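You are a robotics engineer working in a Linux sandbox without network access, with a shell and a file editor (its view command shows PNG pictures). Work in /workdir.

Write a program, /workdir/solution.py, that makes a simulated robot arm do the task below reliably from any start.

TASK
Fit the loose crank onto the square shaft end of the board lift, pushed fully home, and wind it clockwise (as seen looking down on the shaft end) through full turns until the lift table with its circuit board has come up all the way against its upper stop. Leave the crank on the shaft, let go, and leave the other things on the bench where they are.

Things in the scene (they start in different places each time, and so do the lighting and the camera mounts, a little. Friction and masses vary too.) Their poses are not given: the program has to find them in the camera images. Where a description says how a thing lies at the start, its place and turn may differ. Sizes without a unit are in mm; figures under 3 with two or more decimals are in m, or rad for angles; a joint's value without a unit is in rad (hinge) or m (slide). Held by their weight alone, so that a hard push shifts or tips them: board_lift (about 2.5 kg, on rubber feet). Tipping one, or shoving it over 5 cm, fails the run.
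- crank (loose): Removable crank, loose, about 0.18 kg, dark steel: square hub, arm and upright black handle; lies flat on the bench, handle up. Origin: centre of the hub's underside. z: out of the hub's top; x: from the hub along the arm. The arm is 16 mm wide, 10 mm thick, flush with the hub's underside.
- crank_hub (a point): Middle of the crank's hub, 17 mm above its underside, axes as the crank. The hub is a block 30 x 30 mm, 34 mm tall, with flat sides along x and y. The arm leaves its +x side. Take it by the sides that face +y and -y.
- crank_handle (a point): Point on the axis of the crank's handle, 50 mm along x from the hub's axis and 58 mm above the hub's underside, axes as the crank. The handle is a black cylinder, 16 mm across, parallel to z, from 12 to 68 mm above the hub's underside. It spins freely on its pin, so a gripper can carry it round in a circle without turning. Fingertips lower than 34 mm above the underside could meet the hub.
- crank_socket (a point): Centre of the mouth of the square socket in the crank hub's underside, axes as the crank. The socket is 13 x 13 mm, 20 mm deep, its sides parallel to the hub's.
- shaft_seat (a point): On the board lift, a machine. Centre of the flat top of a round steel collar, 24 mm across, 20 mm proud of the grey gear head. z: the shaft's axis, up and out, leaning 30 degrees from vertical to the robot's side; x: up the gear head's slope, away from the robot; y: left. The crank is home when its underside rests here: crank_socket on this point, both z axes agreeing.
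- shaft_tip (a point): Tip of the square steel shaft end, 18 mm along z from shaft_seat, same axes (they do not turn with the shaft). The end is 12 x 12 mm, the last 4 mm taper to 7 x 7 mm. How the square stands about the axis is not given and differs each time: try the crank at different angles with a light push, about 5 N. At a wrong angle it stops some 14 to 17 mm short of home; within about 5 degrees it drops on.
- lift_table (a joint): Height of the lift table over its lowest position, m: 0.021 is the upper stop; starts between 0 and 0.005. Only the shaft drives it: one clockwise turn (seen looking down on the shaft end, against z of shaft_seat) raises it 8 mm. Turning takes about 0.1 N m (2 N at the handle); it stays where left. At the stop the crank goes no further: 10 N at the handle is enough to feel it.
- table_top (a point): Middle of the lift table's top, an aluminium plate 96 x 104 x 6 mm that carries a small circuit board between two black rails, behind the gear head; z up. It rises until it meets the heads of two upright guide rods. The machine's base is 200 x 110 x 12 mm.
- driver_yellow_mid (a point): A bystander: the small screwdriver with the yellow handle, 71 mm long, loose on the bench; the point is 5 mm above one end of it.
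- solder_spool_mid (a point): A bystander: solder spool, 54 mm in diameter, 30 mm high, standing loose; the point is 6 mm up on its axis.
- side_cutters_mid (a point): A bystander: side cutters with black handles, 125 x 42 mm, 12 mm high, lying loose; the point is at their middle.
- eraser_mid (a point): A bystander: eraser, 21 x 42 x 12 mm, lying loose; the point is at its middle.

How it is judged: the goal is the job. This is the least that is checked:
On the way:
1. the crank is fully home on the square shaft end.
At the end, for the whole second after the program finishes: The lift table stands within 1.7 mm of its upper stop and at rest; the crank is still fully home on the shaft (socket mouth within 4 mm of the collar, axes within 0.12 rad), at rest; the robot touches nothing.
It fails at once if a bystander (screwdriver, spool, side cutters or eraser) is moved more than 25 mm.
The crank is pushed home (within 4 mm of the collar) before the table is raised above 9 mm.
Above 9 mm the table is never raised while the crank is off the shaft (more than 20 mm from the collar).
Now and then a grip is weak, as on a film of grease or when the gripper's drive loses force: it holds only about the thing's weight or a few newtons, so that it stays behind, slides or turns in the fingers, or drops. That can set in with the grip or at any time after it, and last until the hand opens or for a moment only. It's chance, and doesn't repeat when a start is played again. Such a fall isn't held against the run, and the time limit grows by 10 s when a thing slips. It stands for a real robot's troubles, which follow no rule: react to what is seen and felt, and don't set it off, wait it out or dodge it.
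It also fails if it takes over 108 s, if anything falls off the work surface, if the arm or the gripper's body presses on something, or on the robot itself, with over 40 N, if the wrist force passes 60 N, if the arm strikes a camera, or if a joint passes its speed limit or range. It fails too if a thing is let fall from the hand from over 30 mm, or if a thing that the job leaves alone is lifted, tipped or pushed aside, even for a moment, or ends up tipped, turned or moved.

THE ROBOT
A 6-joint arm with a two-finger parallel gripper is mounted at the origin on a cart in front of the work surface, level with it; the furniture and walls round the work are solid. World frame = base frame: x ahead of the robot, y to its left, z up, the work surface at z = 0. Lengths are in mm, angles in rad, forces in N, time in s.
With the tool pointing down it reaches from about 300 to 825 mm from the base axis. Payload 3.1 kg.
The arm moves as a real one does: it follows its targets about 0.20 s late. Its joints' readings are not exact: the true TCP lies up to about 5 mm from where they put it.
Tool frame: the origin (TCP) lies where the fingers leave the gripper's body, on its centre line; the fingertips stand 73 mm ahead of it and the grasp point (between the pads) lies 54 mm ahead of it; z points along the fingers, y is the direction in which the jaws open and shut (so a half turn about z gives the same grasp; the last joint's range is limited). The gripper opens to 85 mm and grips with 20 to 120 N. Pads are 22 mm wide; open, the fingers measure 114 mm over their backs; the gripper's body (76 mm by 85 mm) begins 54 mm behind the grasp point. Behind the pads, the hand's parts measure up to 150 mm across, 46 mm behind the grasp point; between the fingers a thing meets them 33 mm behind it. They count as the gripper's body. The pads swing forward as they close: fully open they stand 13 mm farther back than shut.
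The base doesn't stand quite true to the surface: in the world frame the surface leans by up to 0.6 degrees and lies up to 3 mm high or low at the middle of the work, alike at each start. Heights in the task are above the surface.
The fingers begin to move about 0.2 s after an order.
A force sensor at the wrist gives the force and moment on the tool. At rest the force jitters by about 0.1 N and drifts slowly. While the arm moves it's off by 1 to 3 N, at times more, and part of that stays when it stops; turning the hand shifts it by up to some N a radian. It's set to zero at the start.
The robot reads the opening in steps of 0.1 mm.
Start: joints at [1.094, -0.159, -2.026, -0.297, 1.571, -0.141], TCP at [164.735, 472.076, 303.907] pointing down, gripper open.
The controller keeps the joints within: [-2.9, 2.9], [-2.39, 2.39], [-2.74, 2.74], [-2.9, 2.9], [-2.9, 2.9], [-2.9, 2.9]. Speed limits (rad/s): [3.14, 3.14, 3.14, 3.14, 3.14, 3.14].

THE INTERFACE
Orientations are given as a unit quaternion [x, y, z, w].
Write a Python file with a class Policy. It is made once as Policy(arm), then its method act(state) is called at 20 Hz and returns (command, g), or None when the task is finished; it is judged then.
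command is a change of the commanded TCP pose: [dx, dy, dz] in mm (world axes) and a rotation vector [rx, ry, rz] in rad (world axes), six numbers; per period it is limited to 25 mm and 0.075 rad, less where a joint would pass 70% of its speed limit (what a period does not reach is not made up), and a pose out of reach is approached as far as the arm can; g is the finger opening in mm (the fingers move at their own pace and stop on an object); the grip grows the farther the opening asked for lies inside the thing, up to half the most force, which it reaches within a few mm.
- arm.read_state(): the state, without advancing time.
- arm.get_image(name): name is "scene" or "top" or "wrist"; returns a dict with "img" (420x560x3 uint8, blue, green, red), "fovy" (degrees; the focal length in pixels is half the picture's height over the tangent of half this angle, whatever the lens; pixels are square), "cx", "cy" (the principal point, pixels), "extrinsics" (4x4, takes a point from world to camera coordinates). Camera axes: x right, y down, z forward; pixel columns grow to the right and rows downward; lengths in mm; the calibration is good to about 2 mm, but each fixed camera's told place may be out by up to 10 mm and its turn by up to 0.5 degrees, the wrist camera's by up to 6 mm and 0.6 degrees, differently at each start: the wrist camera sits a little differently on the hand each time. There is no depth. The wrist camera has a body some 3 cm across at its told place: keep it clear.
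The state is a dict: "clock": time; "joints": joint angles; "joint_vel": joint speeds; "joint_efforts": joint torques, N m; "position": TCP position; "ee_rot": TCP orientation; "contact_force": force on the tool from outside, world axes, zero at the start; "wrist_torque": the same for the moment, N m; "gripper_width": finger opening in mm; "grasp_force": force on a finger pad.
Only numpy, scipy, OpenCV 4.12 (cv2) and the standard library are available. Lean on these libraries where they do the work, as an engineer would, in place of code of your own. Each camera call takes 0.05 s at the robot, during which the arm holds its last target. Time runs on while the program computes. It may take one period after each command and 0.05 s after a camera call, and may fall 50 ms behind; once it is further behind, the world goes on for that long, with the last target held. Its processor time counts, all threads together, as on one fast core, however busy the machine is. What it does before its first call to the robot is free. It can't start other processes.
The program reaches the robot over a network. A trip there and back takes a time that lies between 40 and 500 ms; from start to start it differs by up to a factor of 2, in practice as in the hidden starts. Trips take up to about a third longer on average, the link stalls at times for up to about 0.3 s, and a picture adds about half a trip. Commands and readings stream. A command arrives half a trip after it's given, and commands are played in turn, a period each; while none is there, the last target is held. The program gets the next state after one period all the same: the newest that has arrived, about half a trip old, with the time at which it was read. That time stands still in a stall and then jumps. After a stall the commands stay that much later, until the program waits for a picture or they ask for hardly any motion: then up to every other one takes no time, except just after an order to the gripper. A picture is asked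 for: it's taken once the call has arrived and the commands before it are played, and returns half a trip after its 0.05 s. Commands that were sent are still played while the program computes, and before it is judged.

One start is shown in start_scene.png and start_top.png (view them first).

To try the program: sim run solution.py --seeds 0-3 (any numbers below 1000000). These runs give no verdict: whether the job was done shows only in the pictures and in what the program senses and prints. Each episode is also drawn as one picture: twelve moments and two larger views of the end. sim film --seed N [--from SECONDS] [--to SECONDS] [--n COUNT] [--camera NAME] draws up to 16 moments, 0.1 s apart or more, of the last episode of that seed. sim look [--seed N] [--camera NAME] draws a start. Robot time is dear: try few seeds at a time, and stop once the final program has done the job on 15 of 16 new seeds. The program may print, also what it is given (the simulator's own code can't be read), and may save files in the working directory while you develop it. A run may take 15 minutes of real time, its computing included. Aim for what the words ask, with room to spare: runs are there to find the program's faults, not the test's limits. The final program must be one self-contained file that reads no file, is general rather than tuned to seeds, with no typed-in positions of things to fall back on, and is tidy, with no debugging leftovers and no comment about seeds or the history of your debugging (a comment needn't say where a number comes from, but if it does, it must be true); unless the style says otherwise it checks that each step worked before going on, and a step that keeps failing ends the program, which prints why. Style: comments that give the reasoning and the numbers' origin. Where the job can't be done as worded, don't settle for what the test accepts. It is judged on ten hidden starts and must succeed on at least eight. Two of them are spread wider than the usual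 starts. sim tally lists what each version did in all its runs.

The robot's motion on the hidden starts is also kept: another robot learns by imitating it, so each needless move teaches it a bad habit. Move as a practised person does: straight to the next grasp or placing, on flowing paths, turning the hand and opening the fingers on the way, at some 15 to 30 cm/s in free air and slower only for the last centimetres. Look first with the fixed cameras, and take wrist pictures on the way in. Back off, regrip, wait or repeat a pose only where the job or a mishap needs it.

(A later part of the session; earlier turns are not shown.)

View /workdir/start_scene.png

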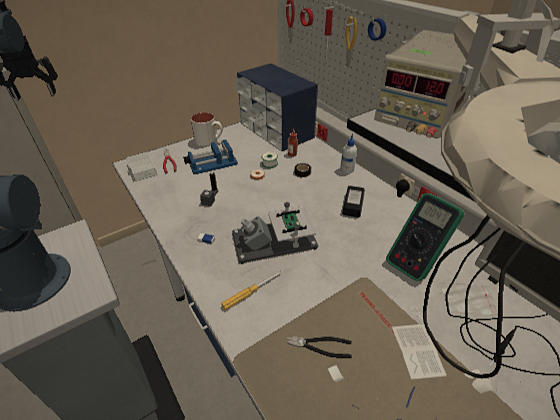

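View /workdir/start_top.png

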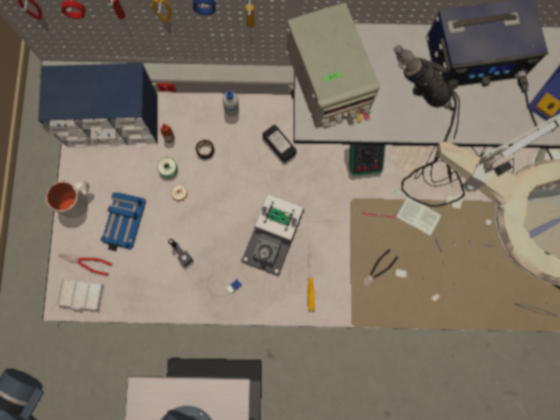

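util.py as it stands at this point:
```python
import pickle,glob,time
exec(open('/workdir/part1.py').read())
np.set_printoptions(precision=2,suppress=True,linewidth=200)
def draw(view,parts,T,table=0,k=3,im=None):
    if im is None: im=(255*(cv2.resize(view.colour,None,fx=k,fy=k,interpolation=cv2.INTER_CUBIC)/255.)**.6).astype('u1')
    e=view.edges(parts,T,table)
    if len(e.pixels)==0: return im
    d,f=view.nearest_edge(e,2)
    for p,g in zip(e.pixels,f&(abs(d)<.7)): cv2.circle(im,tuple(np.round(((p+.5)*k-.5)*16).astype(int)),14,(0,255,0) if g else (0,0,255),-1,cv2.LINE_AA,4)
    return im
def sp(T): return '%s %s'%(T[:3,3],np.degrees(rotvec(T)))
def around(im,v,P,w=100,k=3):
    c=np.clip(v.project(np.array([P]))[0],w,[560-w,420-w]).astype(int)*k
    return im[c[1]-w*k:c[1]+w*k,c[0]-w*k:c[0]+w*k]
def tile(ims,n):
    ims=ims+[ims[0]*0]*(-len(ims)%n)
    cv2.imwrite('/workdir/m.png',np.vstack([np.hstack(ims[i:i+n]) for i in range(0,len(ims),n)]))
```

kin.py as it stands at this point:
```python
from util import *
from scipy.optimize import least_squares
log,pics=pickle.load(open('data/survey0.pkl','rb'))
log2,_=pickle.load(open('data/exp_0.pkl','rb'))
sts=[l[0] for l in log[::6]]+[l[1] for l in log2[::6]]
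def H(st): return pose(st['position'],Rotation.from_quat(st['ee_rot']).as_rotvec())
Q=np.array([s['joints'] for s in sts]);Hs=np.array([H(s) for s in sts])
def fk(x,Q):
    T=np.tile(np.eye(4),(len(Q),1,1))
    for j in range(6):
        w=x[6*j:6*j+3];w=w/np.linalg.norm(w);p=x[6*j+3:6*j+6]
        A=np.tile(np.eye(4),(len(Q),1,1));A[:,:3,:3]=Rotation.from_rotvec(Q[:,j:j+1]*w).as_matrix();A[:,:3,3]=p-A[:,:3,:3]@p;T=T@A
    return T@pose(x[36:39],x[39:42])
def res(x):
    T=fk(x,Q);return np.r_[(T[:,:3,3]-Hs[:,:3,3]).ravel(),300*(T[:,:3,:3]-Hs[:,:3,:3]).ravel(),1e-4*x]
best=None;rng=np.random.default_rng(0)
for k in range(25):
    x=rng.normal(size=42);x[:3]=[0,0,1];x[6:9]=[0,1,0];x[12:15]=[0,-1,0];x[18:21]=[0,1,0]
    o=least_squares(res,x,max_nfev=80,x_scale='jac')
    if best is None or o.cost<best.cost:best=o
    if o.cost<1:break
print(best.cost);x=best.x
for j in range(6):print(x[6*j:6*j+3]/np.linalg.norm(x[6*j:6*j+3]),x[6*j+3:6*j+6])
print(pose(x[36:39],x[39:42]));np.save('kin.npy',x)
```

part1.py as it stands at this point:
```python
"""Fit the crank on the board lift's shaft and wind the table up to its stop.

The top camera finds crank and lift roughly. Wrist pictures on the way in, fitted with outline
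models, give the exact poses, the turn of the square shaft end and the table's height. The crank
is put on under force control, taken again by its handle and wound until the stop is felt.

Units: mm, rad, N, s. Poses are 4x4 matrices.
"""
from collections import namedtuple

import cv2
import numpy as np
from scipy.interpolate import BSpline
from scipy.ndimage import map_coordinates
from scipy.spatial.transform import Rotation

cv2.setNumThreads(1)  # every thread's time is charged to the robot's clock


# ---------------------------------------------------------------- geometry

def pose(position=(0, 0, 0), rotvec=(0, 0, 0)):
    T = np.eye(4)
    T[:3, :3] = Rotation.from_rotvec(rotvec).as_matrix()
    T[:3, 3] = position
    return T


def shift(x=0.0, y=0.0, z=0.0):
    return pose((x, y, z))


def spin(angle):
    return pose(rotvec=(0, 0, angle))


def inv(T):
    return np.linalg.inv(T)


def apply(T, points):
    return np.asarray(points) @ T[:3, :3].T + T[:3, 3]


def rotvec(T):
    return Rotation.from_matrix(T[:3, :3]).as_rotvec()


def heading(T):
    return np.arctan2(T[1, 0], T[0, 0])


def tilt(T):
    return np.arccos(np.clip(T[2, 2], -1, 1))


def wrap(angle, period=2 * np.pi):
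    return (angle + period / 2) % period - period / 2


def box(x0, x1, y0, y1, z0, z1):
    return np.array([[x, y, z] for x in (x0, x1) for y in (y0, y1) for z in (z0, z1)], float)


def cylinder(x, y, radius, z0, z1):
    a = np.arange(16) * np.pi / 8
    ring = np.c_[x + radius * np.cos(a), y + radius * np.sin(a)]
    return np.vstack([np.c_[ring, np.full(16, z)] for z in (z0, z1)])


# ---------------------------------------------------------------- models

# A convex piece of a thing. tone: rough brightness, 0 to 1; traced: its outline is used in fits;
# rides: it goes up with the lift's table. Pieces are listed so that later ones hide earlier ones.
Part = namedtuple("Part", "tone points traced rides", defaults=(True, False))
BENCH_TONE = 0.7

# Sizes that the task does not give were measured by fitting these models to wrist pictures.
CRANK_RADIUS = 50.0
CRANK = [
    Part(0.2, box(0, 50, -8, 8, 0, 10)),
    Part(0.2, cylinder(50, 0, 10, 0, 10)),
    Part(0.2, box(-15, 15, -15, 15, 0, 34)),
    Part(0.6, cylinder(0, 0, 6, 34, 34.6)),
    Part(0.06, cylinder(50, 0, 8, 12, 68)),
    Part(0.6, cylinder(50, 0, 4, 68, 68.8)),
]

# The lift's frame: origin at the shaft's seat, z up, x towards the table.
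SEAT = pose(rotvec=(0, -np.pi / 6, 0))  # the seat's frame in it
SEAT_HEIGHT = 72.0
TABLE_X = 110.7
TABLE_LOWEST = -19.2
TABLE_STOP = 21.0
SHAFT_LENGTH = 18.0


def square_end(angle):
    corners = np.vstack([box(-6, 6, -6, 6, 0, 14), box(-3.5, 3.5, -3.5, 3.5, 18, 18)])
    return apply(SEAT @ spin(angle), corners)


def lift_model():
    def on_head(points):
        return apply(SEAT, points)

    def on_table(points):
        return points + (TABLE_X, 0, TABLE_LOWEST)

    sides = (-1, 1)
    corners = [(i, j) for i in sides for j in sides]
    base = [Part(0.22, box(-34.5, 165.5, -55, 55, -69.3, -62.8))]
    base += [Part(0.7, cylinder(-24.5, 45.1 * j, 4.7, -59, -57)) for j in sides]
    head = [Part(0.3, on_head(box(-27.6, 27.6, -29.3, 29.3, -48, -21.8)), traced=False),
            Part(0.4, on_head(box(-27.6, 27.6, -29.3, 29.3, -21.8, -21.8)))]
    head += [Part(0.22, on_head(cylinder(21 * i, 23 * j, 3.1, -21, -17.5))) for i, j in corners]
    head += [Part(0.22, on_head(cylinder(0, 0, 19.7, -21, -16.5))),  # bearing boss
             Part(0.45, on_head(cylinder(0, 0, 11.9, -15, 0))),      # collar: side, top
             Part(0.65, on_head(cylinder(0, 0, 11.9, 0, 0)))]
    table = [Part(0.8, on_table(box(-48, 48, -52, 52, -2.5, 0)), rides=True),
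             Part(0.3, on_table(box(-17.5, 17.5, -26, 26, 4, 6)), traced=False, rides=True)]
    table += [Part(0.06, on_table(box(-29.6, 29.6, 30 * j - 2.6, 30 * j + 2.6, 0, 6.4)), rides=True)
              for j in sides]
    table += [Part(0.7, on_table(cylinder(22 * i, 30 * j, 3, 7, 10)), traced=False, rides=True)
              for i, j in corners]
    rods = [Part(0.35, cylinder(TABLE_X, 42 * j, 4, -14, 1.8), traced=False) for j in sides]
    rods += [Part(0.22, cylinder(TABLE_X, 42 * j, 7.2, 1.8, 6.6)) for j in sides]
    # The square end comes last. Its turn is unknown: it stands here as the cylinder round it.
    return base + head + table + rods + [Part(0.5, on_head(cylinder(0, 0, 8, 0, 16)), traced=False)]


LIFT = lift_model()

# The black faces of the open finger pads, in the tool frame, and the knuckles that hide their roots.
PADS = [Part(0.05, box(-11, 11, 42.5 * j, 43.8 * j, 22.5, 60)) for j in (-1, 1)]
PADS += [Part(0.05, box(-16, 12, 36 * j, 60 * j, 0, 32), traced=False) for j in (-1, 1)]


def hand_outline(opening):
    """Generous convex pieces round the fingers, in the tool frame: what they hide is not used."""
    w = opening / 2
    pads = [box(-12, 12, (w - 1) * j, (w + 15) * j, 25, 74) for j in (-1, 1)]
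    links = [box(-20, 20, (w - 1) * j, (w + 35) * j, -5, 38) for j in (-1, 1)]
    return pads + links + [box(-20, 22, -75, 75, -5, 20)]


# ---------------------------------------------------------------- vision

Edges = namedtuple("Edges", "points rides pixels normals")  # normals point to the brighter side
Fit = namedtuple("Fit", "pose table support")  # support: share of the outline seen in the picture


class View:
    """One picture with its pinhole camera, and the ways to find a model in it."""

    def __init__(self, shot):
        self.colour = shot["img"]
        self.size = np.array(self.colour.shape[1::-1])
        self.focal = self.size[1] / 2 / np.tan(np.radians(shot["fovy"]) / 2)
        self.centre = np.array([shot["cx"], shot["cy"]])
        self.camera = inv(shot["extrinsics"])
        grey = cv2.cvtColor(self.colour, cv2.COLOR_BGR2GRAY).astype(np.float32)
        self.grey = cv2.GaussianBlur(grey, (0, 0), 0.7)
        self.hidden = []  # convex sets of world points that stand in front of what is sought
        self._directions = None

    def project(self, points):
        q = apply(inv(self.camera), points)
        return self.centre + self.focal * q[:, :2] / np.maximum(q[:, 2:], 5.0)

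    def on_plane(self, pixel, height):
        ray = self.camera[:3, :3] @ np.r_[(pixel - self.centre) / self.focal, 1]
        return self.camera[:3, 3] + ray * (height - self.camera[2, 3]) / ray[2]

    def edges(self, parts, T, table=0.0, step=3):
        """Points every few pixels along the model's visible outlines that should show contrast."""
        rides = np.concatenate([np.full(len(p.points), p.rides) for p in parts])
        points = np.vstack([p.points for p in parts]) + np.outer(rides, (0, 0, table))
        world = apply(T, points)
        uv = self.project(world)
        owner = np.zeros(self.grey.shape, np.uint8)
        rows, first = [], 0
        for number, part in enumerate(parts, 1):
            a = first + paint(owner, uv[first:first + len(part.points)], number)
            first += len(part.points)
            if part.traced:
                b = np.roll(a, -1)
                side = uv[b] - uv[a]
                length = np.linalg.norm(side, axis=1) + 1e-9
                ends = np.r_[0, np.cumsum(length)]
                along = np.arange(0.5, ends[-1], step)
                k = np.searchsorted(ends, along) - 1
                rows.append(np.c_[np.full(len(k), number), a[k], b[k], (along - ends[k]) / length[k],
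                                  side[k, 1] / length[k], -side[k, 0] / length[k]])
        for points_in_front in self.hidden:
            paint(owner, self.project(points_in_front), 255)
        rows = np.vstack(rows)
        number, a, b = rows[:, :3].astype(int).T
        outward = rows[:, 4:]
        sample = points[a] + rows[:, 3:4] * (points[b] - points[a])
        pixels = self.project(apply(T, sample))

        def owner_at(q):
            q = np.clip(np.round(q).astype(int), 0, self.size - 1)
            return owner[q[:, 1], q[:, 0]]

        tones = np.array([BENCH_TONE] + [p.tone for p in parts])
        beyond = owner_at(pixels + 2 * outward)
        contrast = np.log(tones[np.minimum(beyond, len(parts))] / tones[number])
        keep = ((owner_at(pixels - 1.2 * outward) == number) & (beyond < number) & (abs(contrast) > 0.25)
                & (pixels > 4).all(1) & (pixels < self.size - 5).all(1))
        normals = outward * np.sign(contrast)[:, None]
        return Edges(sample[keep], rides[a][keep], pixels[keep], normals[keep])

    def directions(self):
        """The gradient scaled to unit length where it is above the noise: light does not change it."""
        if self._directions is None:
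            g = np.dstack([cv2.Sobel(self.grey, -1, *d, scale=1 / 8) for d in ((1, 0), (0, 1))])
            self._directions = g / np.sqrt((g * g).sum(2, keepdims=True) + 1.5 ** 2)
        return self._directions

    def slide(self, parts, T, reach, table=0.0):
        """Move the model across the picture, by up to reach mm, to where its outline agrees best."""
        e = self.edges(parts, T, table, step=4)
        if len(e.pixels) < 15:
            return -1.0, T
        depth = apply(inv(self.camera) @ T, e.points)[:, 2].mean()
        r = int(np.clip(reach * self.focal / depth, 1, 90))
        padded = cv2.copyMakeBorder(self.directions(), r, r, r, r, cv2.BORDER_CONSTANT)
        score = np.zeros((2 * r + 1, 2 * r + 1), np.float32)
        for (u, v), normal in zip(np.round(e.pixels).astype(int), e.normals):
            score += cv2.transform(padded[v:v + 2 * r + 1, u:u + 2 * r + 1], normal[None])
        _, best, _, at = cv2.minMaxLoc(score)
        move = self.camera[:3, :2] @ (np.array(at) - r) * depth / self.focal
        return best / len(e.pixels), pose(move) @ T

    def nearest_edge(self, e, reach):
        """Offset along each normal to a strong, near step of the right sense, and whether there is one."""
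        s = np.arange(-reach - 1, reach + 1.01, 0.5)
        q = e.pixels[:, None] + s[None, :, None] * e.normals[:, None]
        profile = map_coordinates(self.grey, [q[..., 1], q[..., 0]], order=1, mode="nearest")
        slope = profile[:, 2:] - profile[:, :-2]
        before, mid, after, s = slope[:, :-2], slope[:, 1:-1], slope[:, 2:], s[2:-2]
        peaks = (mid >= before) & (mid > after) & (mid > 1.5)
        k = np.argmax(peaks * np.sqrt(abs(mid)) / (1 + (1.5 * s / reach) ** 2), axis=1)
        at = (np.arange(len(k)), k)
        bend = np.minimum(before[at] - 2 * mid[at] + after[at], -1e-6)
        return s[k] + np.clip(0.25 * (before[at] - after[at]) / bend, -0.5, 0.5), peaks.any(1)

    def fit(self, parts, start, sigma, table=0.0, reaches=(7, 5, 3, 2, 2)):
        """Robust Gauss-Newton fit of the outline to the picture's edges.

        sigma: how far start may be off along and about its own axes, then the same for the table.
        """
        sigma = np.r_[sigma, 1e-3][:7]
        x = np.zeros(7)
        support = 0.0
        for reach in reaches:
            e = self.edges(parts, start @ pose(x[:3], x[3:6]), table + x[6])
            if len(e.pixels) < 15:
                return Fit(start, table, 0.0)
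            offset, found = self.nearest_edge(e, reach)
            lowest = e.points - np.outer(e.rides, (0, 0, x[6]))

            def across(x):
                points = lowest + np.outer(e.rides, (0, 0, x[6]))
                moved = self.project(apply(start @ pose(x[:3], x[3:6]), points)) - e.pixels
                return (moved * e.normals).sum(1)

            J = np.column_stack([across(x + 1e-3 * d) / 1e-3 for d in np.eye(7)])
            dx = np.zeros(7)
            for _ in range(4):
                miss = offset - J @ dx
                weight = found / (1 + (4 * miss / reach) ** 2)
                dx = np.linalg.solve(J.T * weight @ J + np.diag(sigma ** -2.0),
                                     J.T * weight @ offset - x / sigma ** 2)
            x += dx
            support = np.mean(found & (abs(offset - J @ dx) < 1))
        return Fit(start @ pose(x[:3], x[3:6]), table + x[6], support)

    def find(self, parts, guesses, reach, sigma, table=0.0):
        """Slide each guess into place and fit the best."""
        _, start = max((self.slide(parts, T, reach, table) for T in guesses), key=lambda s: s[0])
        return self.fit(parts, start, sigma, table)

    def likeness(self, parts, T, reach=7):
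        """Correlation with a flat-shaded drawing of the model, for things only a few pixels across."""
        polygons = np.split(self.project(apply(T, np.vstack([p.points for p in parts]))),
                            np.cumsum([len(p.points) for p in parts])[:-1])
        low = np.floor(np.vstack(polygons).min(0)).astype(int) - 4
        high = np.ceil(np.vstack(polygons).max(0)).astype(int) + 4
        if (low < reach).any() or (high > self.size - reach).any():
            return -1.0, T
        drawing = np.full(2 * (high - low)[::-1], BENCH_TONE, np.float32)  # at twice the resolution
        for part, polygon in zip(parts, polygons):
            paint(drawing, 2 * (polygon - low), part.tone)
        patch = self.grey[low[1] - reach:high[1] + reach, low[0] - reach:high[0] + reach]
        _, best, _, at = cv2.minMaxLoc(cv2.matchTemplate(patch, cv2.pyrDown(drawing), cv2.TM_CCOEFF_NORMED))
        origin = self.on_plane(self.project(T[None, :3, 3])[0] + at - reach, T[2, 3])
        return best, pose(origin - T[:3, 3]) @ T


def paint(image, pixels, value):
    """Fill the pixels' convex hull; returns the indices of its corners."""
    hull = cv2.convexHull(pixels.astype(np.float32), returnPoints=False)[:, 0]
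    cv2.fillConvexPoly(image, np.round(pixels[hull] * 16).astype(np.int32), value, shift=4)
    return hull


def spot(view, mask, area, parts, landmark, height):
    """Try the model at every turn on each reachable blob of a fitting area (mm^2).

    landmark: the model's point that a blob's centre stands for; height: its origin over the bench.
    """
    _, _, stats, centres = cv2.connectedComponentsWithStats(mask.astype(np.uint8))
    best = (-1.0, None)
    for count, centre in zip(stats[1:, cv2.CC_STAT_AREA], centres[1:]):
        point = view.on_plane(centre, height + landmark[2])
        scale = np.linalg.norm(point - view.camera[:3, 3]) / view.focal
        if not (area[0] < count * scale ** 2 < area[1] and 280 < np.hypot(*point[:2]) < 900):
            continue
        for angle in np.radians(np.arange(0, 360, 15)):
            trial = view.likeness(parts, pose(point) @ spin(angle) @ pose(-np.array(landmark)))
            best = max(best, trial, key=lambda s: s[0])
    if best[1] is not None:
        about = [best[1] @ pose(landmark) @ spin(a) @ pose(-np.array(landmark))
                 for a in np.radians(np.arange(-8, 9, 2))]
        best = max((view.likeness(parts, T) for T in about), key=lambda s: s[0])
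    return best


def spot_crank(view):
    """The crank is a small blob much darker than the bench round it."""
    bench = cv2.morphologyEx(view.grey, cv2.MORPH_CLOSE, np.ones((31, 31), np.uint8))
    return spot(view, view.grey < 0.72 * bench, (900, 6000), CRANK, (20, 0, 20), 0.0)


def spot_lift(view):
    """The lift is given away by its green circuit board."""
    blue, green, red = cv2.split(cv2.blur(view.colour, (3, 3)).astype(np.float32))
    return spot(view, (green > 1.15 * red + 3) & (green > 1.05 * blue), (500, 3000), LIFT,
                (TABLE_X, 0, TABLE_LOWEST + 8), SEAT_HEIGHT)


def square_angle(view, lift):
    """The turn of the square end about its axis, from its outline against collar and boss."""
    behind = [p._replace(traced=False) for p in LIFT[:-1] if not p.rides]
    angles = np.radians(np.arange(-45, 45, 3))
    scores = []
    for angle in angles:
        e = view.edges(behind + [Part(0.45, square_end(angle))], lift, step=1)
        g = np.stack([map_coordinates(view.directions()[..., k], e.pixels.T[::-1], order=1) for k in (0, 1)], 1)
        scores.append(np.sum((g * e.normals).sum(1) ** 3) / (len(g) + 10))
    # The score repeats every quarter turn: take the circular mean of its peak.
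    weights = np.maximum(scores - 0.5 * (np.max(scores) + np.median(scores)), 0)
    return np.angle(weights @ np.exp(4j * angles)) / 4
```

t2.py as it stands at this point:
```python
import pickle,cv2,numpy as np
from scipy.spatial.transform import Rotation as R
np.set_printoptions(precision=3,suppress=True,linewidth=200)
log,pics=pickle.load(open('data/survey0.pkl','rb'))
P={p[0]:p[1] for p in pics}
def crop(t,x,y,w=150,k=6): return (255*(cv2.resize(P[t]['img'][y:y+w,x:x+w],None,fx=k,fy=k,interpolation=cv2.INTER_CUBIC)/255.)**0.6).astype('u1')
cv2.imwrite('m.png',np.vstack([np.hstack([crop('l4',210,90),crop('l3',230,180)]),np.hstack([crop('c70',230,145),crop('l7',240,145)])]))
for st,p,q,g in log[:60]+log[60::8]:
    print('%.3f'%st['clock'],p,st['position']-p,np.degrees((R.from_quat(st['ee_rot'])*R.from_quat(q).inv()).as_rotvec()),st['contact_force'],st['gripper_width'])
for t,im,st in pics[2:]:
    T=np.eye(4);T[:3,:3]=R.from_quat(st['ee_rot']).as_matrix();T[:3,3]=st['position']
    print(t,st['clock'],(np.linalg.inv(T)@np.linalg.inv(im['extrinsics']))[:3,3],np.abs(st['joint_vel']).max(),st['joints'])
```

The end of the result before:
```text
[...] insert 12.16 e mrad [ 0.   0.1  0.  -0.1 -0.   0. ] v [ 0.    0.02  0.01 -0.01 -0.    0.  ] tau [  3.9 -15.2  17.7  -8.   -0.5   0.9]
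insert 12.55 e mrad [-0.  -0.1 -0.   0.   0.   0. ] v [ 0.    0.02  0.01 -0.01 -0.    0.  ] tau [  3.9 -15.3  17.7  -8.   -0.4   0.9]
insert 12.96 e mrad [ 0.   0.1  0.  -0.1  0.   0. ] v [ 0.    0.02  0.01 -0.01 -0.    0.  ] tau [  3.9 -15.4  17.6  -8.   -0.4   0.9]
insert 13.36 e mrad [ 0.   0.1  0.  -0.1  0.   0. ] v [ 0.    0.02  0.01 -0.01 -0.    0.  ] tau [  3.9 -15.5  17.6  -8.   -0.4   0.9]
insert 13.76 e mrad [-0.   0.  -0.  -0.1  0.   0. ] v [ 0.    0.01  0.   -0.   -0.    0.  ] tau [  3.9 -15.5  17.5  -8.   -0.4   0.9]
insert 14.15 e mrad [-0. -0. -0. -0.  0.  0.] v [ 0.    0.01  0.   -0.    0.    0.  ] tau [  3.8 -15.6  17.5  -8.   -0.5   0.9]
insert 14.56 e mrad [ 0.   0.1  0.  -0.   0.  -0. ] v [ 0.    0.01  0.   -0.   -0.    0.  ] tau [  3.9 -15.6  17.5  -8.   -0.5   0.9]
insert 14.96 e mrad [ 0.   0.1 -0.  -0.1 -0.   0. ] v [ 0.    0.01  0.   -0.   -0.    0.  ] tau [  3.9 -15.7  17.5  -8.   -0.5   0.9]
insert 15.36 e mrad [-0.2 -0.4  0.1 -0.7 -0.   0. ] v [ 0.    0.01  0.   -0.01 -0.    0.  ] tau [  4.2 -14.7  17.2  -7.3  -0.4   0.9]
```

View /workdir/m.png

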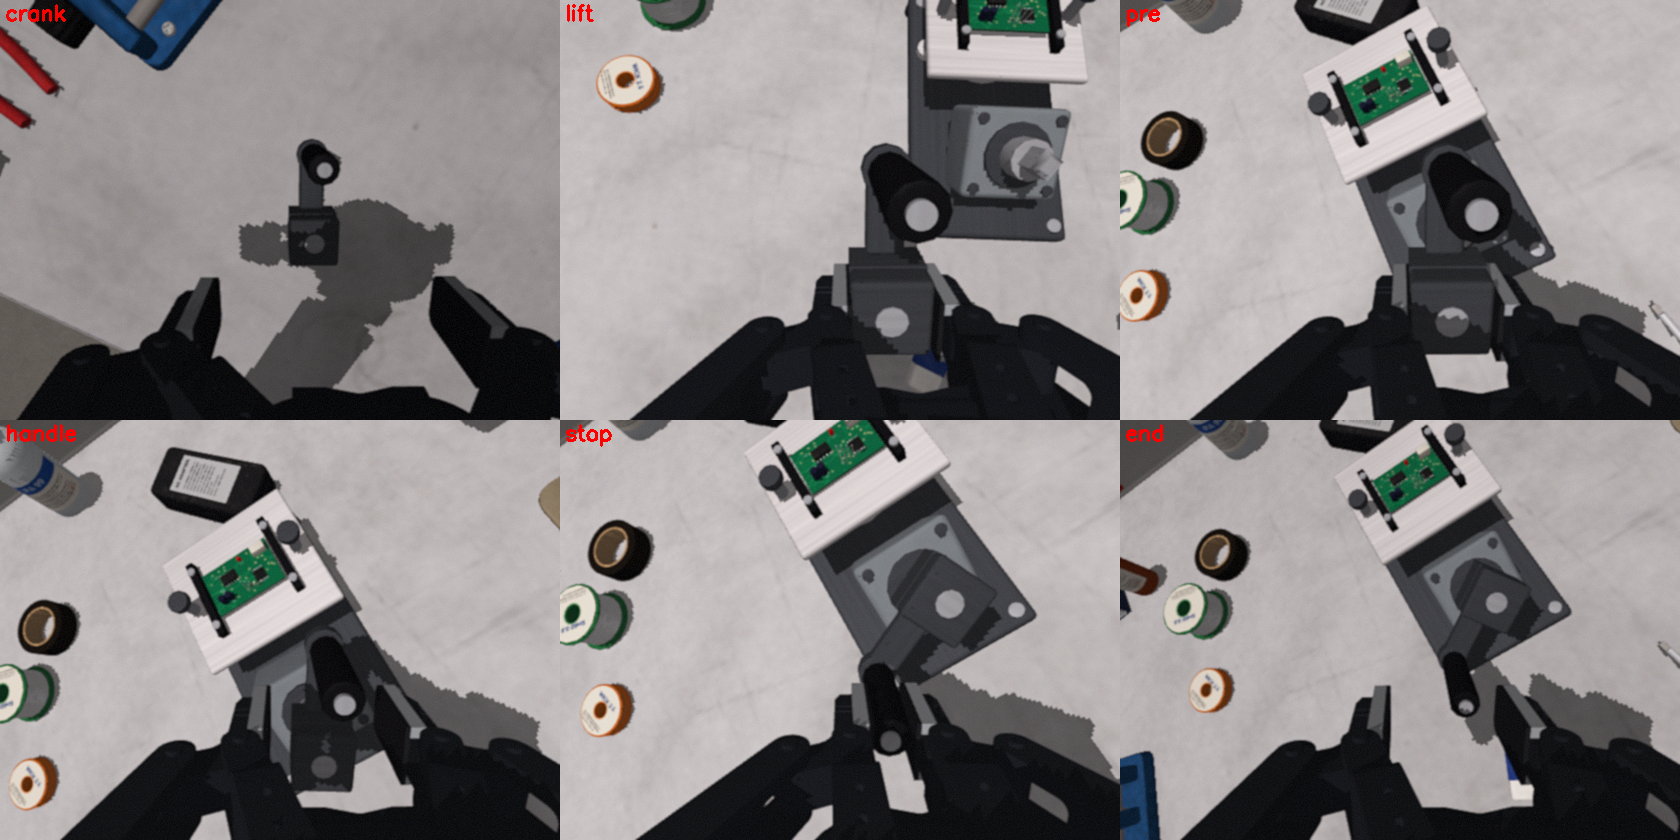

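```bash
cd /workdir; export OMP_NUM_THREADS=1 OPENBLAS_NUM_THREADS=1; for s in $(seq 12 59); do p=$(sim look --seed $s --camera top | awk '{print $2}'); mv $p data/looktop_$s.png; done
cat > t6.py <<'E'
from util import *
import util
log,pics=pickle.load(open('data/exp_0.pkl','rb'));sh=dict(pics[0][1]);ims=[]
for s in range(60):
    sh['img']=cv2.imread(f'data/looktop_{s}.png');v=View(sh);t=time.time()
    a,C=spot_crank(v);b,L=spot_lift(v);t=time.time()-t
    im=sh['img'].copy()
    for T,n in((C,70),(L,110)):
        p=v.project(apply(T,[[0,0,0],[n,0,0]])).astype(int);cv2.arrowedLine(im,tuple(p[0]),tuple(p[1]),(0,0,255),1)
    # runner-up with the winner painted out
    s2=dict(sh);s2['img']=sh['img'].copy()
    for T,P,r in((C,[20,0,20],24),(L,[110,0,-10],18)):
        c=v.project(apply(T,[P]))[0].astype(int);cv2.circle(s2['img'],tuple(c),r,np.median(sh['img'][200:320,130:330].reshape(-1,3),0).tolist(),-1)
    v2=View(s2)
    print(s,'%.2f %.2f'%(a,spot_crank(v2)[0]),C[:2,3].round(),round(np.degrees(heading(C))),'| %.2f %.2f'%(b,spot_lift(v2)[0]),L[:2,3].round(),round(np.degrees(heading(L))),'%.2f'%t)
    ims.append(cv2.putText(im[120:320,130:340].copy(),str(s),(3,195),0,.5,(0,0,0)))
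tile(ims,9)
E
python3 t6.py
```

View /workdir/m.png

```text
0 0.93 0.68 [455.  43.] 30 | 0.90 0.40 [ 578. -220.] 0 0.17
1 0.94 0.64 [498.  33.] 6 | 0.87 0.40 [ 610. -146.] 19 0.15
2 0.86 0.74 [474.  42.] -11 | 0.88 0.40 [ 552. -196.] -15 0.12
3 0.95 0.63 [474. -20.] 26 | 0.95 0.40 [ 508. -213.] 4 0.14
4 0.96 0.59 [469.  73.] 36 | 0.90 0.37 [ 561. -189.] -15 0.14
5 0.95 0.74 [495. -31.] -56 | 0.93 0.37 [ 539. -180.] -7 0.14
6 0.96 -1.00 [498.  47.] 28 | 0.93 0.38 [ 564. -201.] -6 0.13
7 0.96 0.62 [532.  19.] 30 | 0.94 0.40 [ 517. -159.] -11 0.13
8 0.96 0.62 [428. -16.] -49 | 0.95 0.37 [ 489. -178.] 17 0.13
9 0.94 0.65 [532.  69.] -58 | 0.93 0.42 [ 538. -195.] 6 0.13
10 0.95 0.64 [574.  29.] 4 | 0.92 0.38 [ 532. -198.] -9 0.16
11 0.84 0.76 [419.  25.] -11 | 0.89 0.34 [ 505. -202.] -7 0.15
12 0.95 0.55 [546.  14.] 11 | 0.94 0.39 [ 523. -181.] 7 0.13
13 0.96 0.65 [548.  66.] 51 | 0.94 0.41 [ 587. -103.] -9 0.15
14 0.95 0.66 [530.  87.] 11 | 0.95 0.39 [ 525. -195.] 15 0.19
15 0.96 0.61 [452.  57.] -9 | 0.93 0.40 [ 551. -207.] -21 0.15
16 0.95 0.61 [479.  81.] -41 | 0.93 0.39 [ 525. -152.] -6 0.14
17 0.95 0.63 [469.  87.] 36 | 0.94 -1.00 [ 560. -219.] -4 0.13
18 0.95 0.60 [500.  84.] -2 | 0.94 0.40 [ 515. -178.] -19 0.14
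19 0.96 0.64 [455.  22.] -17 | 0.94 0.39 [ 547. -111.] -15 0.17
20 0.84 0.79 [467.  48.] 17 | 0.79 0.38 [592. -76.] -13 0.15
21 0.91 0.63 [546.  44.] 51 | 0.92 0.38 [ 545. -194.] -17 0.13
22 0.95 0.75 [452.  46.] 26 | 0.93 0.35 [ 505. -214.] 2 0.14
23 0.85 0.75 [572.  65.] 37 | 0.87 0.33 [ 546. -190.] -17 0.15
24 0.96 0.75 [467. -47.] -17 | 0.93 0.39 [ 529. -197.] -11 0.16
25 0.85 0.69 [501. 113.] -38 | 0.90 -1.00 [ 478. -282.] -7 0.14
26 0.94 0.54 [485.  44.] -6 | 0.94 0.39 [ 547. -262.] 9 0.14
27 0.94 0.64 [516.  59.] -28 | 0.91 0.39 [ 576. -222.] -9 0.12
28 0.93 0.65 [494. 143.] 4 | 0.94 0.41 [ 559. -161.] -15 0.17
29 0.95 0.54 [465. -15.] -56 | 0.95 0.39 [ 511. -178.] -9 0.15
30 0.89 0.77 [458.  34.] -34 | 0.84 0.38 [ 595. -222.] -13 0.14
31 0.90 0.65 [478.   4.] 53 | 0.93 0.41 [ 546. -142.] -13 0.16
32 0.95 0.75 [509. 102.] 30 | 0.93 0.37 [ 558. -139.] -6 0.14
33 0.92 0.56 [506.  37.] 21 | 0.92 0.37 [ 522. -190.] 7 0.12
34 0.95 0.63 [462.  88.] 6 | 0.94 -1.00 [ 546. -167.] 7 0.15
35 0.92 0.60 [468.  -4.] 36 | 0.94 -1.00 [ 524. -269.] 17 0.13
36 0.96 0.62 [486.  66.] -32 | 0.94 0.40 [ 530. -275.] -7 0.13
37 0.94 0.61 [437.  31.] -6 | 0.94 0.37 [ 524. -196.] -7 0.12
38 0.93 0.57 [489.  45.] -22 | 0.93 0.41 [ 507. -286.] 0 0.11
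39 0.93 0.54 [454.  19.] -7 | 0.94 0.37 [ 544. -197.] 4 0.13
40 0.94 0.56 [489.  69.] -26 | 0.94 0.42 [ 537. -225.] -11 0.12
41 0.96 0.60 [499.  -3.] -17 | 0.94 0.40 [ 548. -161.] 13 0.17
42 0.91 0.63 [588.  46.] -51 | 0.91 -1.00 [ 550. -243.] 4 0.14
43 0.95 0.60 [445.  35.] -34 | 0.94 0.37 [ 546. -295.] -7 0.14
44 0.86 0.61 [474.  28.] 24 | 0.90 0.45 [ 505. -293.] 19 0.18
45 0.86 0.76 [526.  28.] -9 | 0.89 0.33 [ 511. -253.] 13 0.17
46 0.95 0.61 [505.  35.] 19 | 0.94 0.40 [ 540. -214.] 7 0.13
47 0.94 0.66 [481. -27.] -2 | 0.95 0.42 [ 523. -152.] -15 0.16
48 0.90 0.67 [420. -18.] 43 | 0.93 0.41 [ 483. -229.] 19 0.16
49 0.94 0.61 [499.  57.] 2 | 0.94 0.40 [ 532. -185.] 2 0.16
50 0.92 0.74 [538.  53.] -60 | 0.89 0.38 [ 581. -131.] 9 0.16
51 0.93 0.60 [464.  96.] -11 | 0.88 0.39 [ 597. -191.] -11 0.14
52 0.87 0.70 [590.  13.] -36 | 0.91 0.39 [ 523. -195.] -19 0.16
53 0.95 0.55 [548.  61.] 56 | 0.94 0.41 [ 547. -202.] 17 0.13
54 0.96 0.62 [434.  71.] -38 | 0.93 -1.00 [ 535. -176.] 4 0.14
55 0.94 0.65 [465.  96.] 13 | 0.93 0.40 [ 536. -145.] 2 0.14
56 0.88 0.70 [507.  87.] 17 | 0.92 0.42 [ 565. -131.] 17 0.18
57 0.95 0.60 [453. -12.] -30 | 0.95 0.40 [ 509. -195.] -11 0.17
58 0.95 0.64 [563.   8.] 0 | 0.94 -1.00 [512. -98.] -17 0.14
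59 0.95 0.62 [490. -56.] -49 | 0.94 0.35 [ 485. -188.] 2 0.19
```

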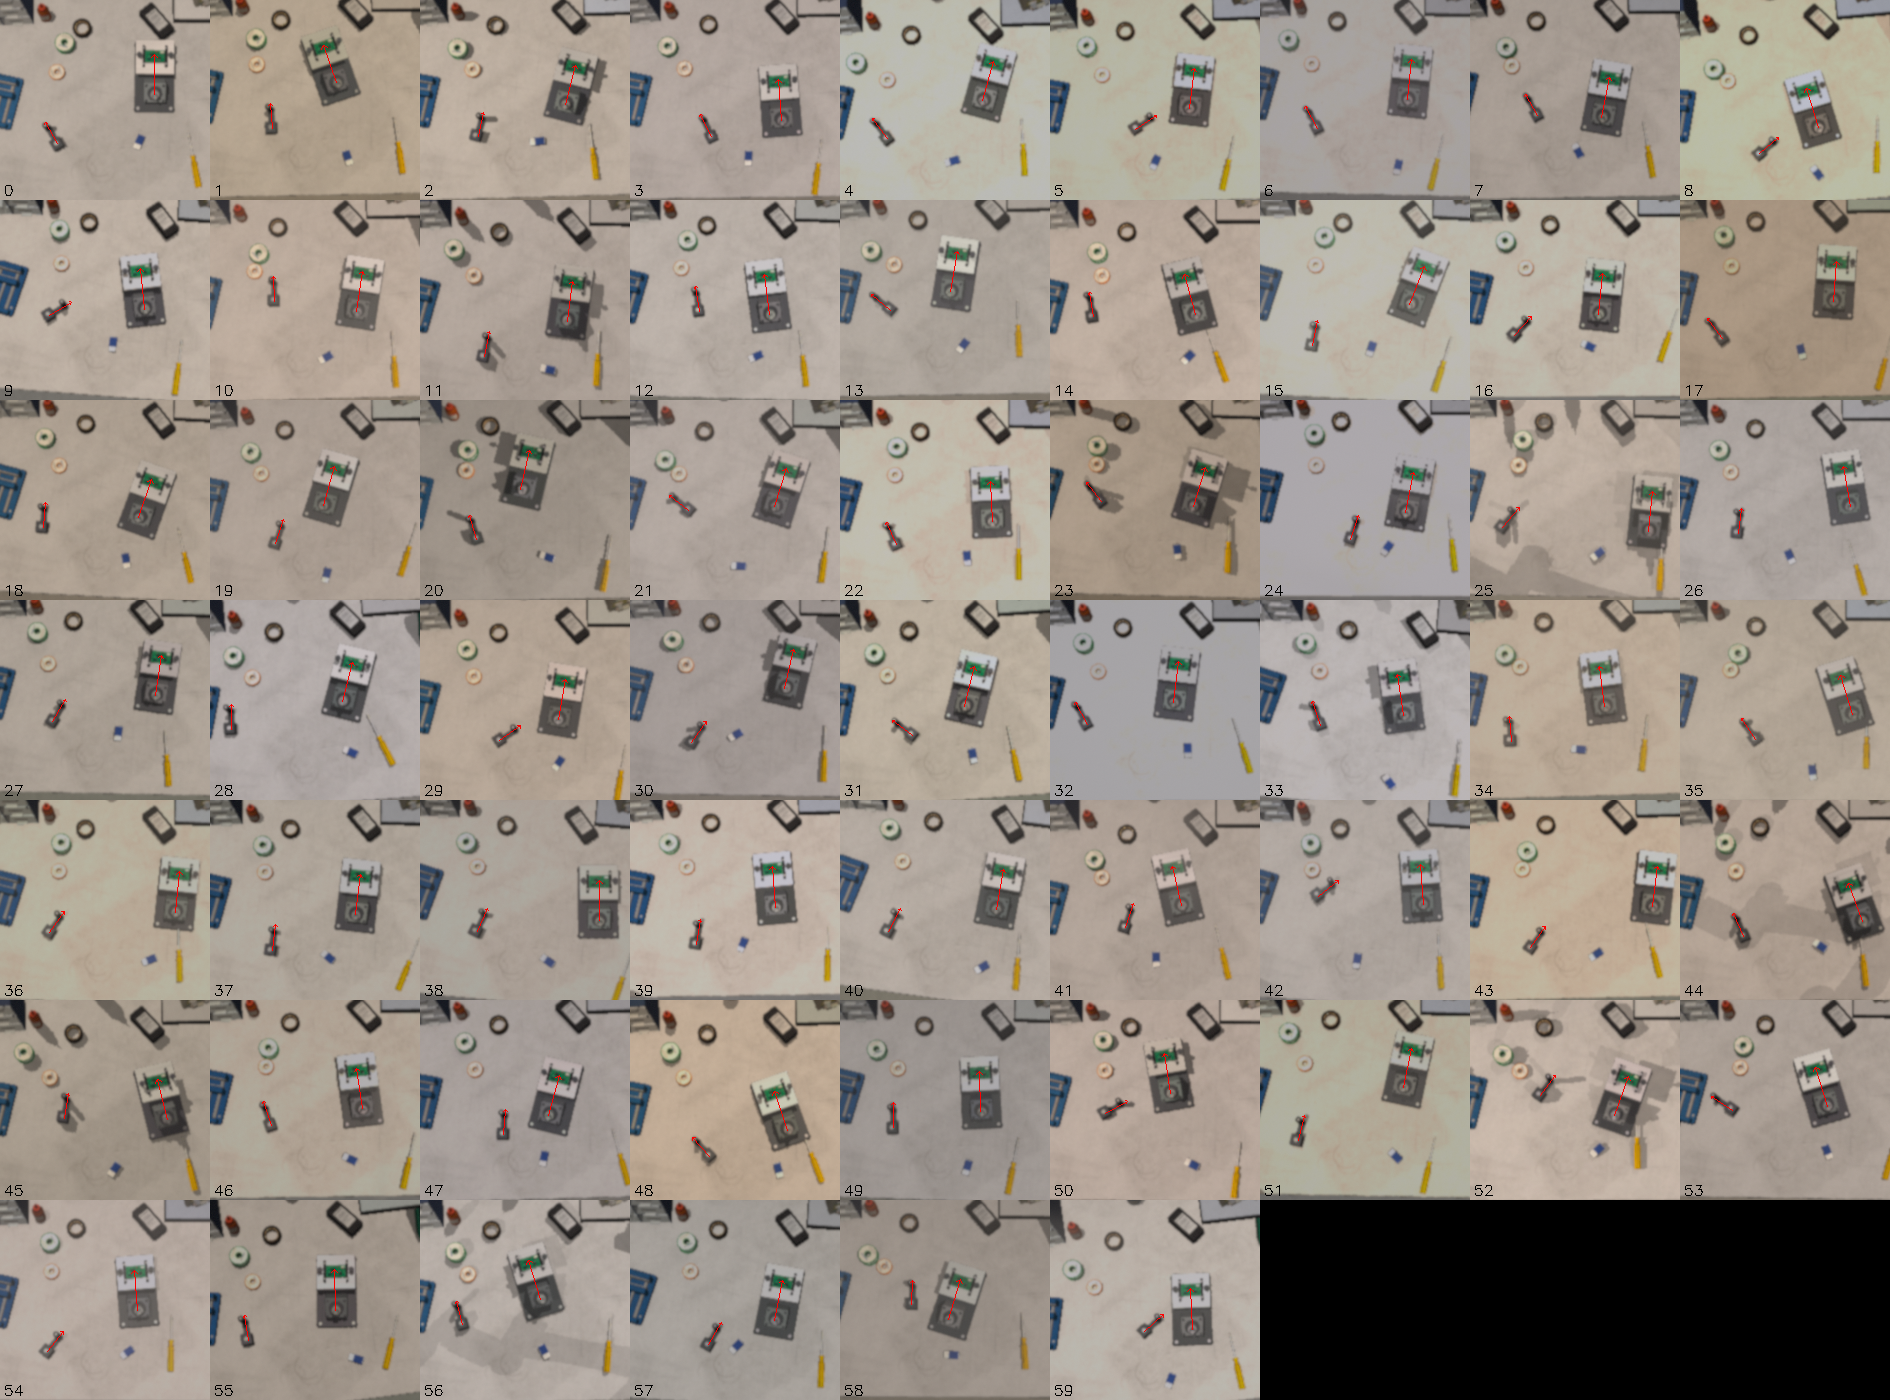

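```bash
cd /workdir; export OMP_NUM_THREADS=1 OPENBLAS_NUM_THREADS=1; python3 - <<'E'
s=open('part1.py').read()
a=s.index('def spot(view');b=s.index('def square_angle')
s=s[:a]+'''def spot(view, masks, area, parts, landmark, height):
    """Try the model at every turn on each reachable blob of a fitting area (mm^2).

    landmark: the model's point that a blob's centre stands for; height: its origin over the bench.
    Returns (score, pose). The score is the mean of shape and outline agreement: shadows spoil
    the first and clutter the second, but seldom both.
    """
    points = []
    for mask in masks:
        _, _, stats, centres = cv2.connectedComponentsWithStats(mask.astype(np.uint8))
        for count, centre in zip(stats[1:, cv2.CC_STAT_AREA], centres[1:]):
            point = view.on_plane(centre, height + landmark[2])
            scale = np.linalg.norm(point - view.camera[:3, 3]) / view.focal
            if (area[0] < count * scale ** 2 < area[1] and 280 < np.hypot(*point[:2]) < 900
                    and all(np.linalg.norm(point - other) > 10 for other in points)):
                points.append(point)

    def turned(T, degrees):
        return [T @ pose(landmark) @ spin(a) @ inv(pose(landmark)) for a in np.radians(degrees)]

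    found = [(-1.0, None)]
    for point in points:
        start = pose(point - landmark)
        score, T = best(view.likeness(parts, T) for T in turned(start, range(0, 360, 15)))
        if score > 0.55:
            score, T = best(view.likeness(parts, T) for T in turned(T, range(-8, 9, 2)))
            found.append(((score + view.slide(parts, T, 4)[0]) / 2, T))
    return best(found)


def spot_crank(view):
    """The crank is a small blob darker than the bench; the stricter masks part it from shadows."""
    bench = cv2.morphologyEx(view.grey, cv2.MORPH_CLOSE, np.ones((31, 31), np.uint8))
    return spot(view, [view.grey < k * bench for k in (0.72, 0.58, 0.45)], (900, 5000), CRANK, (20, 0, 20), 0.0)


def spot_lift(view):
    """The lift is given away by its green circuit board."""
    blue, green, red = cv2.split(cv2.blur(view.colour, (3, 3)).astype(np.float32))
    masks = [(green > k * red + 3) & (green > 1.05 * blue) for k in (1.15, 1.5)]
    return spot(view, masks, (500, 3000), LIFT, (TABLE_X, 0, TABLE_LOWEST + 8), SEAT_HEIGHT)


'''+s[b:]
s=s.replace('''        _, start = max((self.slide(parts, T, reach, table) for T in guesses), key=lambda s: s[0])''','''        _, start = best(self.slide(parts, T, reach, table) for T in guesses)''')
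s=s.replace("_, best, _, at","_, peak, _, at").replace("return best / len","return peak / len").replace("return best, pose(origin","return peak, pose(origin")
s=s.replace('def paint(','''def best(scored):
    return max(scored, key=lambda pair: pair[0])


def paint(''')
open('part1.py','w').write(s)
E
python3 t6.py | awk '{print $1,$2,$3,$(NF)}' | column -c 200;  python3 t6.py | sed 's/.*|//' | awk '{print $1}' | sort | head -3
cat > cal.py <<'E'
from util import *
from scipy.spatial import cKDTree
from scipy.optimize import least_squares
def calibrate(build,d0,obs,psig,rounds=(3,2,2)):
    names=list(d0);n=len(names);x=np.r_[[d0[k] for k in names],np.zeros(6*len(obs))];x0=x.copy();sig=np.r_[[2]*n,np.tile(psig,len(obs))]
    def E(x,a,step):
        e=x[n+6*a:][:6];return obs[a][0].edges(build(**dict(zip(names,x))),obs[a][1]@pose(e[:3],e[3:]),step=step)
    for reach in rounds*2:
        rows=[];rhs=[]
        for a,(v,T) in enumerate(obs):
            e=E(x,a,2);d,f=v.nearest_edge(e,reach);J=np.zeros((len(d),len(x)))
            for k in list(range(n))+list(range(n+6*a,n+6*a+6)):
                h=1e-3 if k>=n and (k-n)%6>2 else .1;y=x.copy();y[k]+=h;e2=E(y,a,.5)
                dist,i=cKDTree(np.c_[e2.pixels,5*e2.normals]).query(np.c_[e.pixels,5*e.normals]);J[:,k]=((e2.pixels[i]-e.pixels)*e2.normals[i]).sum(1)/h;f&=dist<1
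            rows.append(J[f]);rhs.append(d[f])
        J=np.vstack(rows);d=np.concatenate(rhs);dx=np.zeros(len(x))
        for _ in range(5):
            w=1/(1+((d-J@dx)/.5)**2);dx=np.linalg.solve(J.T*w@J+np.diag(sig**-2.),J.T*w@d-(x-x0)/sig**2)
        x+=dx
    print(np.median(abs(d-J@dx)),{k:round(float(v),2) for k,v in zip(names,x)});print(x[n:].reshape(-1,6)*[1,1,1,57,57,57])
    return build(**dict(zip(names,x))),[T@pose(e[:3],e[3:]) for (v,T),e in zip(obs,x[n:].reshape(-1,6))]
E
cat > t7.py <<'E'
from cal import *
MOUNT=pose((69.53,-15.165,-70.38),(-0.21443,-0.2148,1.5607));FLIP=pose(rotvec=(np.pi,0,0))
log,pics=pickle.load(open('data/survey0.pkl','rb'));P={p[0]:p[1] for p in pics}
log,pics=pickle.load(open('data/exp_0.pkl','rb'));P.update({p[0]:p[1] for p in pics})
def pads(w,t,c):
    return [Part(.05,np.vstack([box(-w,w,42.5*j,(42.5+t)*j,22.5,60-c),box(-w+c,w-c,42.5*j,(42.5+t)*j,22.5,60)])) for j in(-1,1)]+[Part(0.05, box(-16, 12, 40 * j, 60 * j, 0, 26), traced=False) for j in (-1, 1)]
obs=[(v,v.camera@inv(MOUNT)@shift(-2,1.6,-1.5)) for v in [View(P[t]) for t in('c150','c70','c70b','crank','l1')]]
parts,Ts=calibrate(pads,dict(w=10.5,t=2,c=1),obs,[3,3,3,1e-4,1e-4,1e-4],(5,3,2))
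im=draw(obs[0][0],parts,Ts[0]);ims=[im[660:,300:900],im[660:,1080:]]
def crank(br,bz,dr,dz,hc,cr,cz,hb):
    return [Part(0.2, box(0, 50, -8, 8, 0, 10)),Part(0.2, cylinder(50, 0, br, 0, bz)),Part(0.2, np.vstack([box(-15,15,-15,15,0,34-hb),box(-15+hb,15-hb,-15+hb,15-hb,34,34)])),Part(0.6, cylinder(0, 0, dr, dz-.5, dz)),
    Part(0.06, np.vstack([cylinder(50, 0, 8, 12, 68-hc),cylinder(50, 0, 8-hc, 68, 68)])),Part(0.6, cylinder(50, 0, cr, cz-.5, cz))]
C=pose((441,42,0),(0,0,.53));obs=[]
for t in('c150','c70','c70b','crank'):
    v=View(P[t]);obs.append((v,v.find(CRANK,[C],10,[10,10,6,.01,.01,.2]).pose))
for t in('lift','pre'):
    v=View(P[t]);h=v.camera@inv(MOUNT)@shift(-1.8,1.6,-2.7);v.hidden=[apply(h,p) for p in hand_outline(30)];obs.append((v,h@FLIP@shift(z=-78)))
parts,Ts=calibrate(crank,dict(br=10,bz=10,dr=6,dz=34.6,hc=1,cr=4,cz=69,hb=.7),obs,[3,3,3,.01,.01,.05])
for a in(1,2,4,5):ims.append(around(draw(obs[a][0],parts,Ts[a]),obs[a][0],apply(Ts[a],[25,0,30])))
tile(ims,3)
E
python3 t7.py
```

View /workdir/m.png

```text
0.81
0.83
0.84
0.22800973752220283 {'w': 11.07, 't': 1.0, 'c': 3.41}
[[ 0.4   0.   -1.17  0.   -0.   -0.  ]
 [ 0.41  0.01 -1.14  0.   -0.   -0.  ]
 [ 0.4  -0.01 -1.09  0.   -0.   -0.  ]
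 [ 0.42  0.   -1.22  0.   -0.   -0.  ]
 [ 0.41  0.01 -1.19  0.   -0.   -0.  ]]
0.21375816112100465 {'br': 10.13, 'bz': 9.53, 'dr': 6.0, 'dz': 35.68, 'hc': 2.2, 'cr': 3.7, 'cz': 69.66, 'hb': 1.05}
[[-0.14  0.13 -0.14  0.23  0.02 -0.14]
 [ 0.07  0.04  0.88  0.09 -0.06  0.04]
 [ 0.11 -0.07  1.33  0.47 -0.04 -0.12]
 [-0.04 -0.01  0.14  0.13 -0.09  0.05]
 [-0.44 -0.02  1.03  0.2  -0.1  -0.16]
 [-0.41  0.34  0.96  0.28 -0.13 -0.56]]
bash: column: command not found
```

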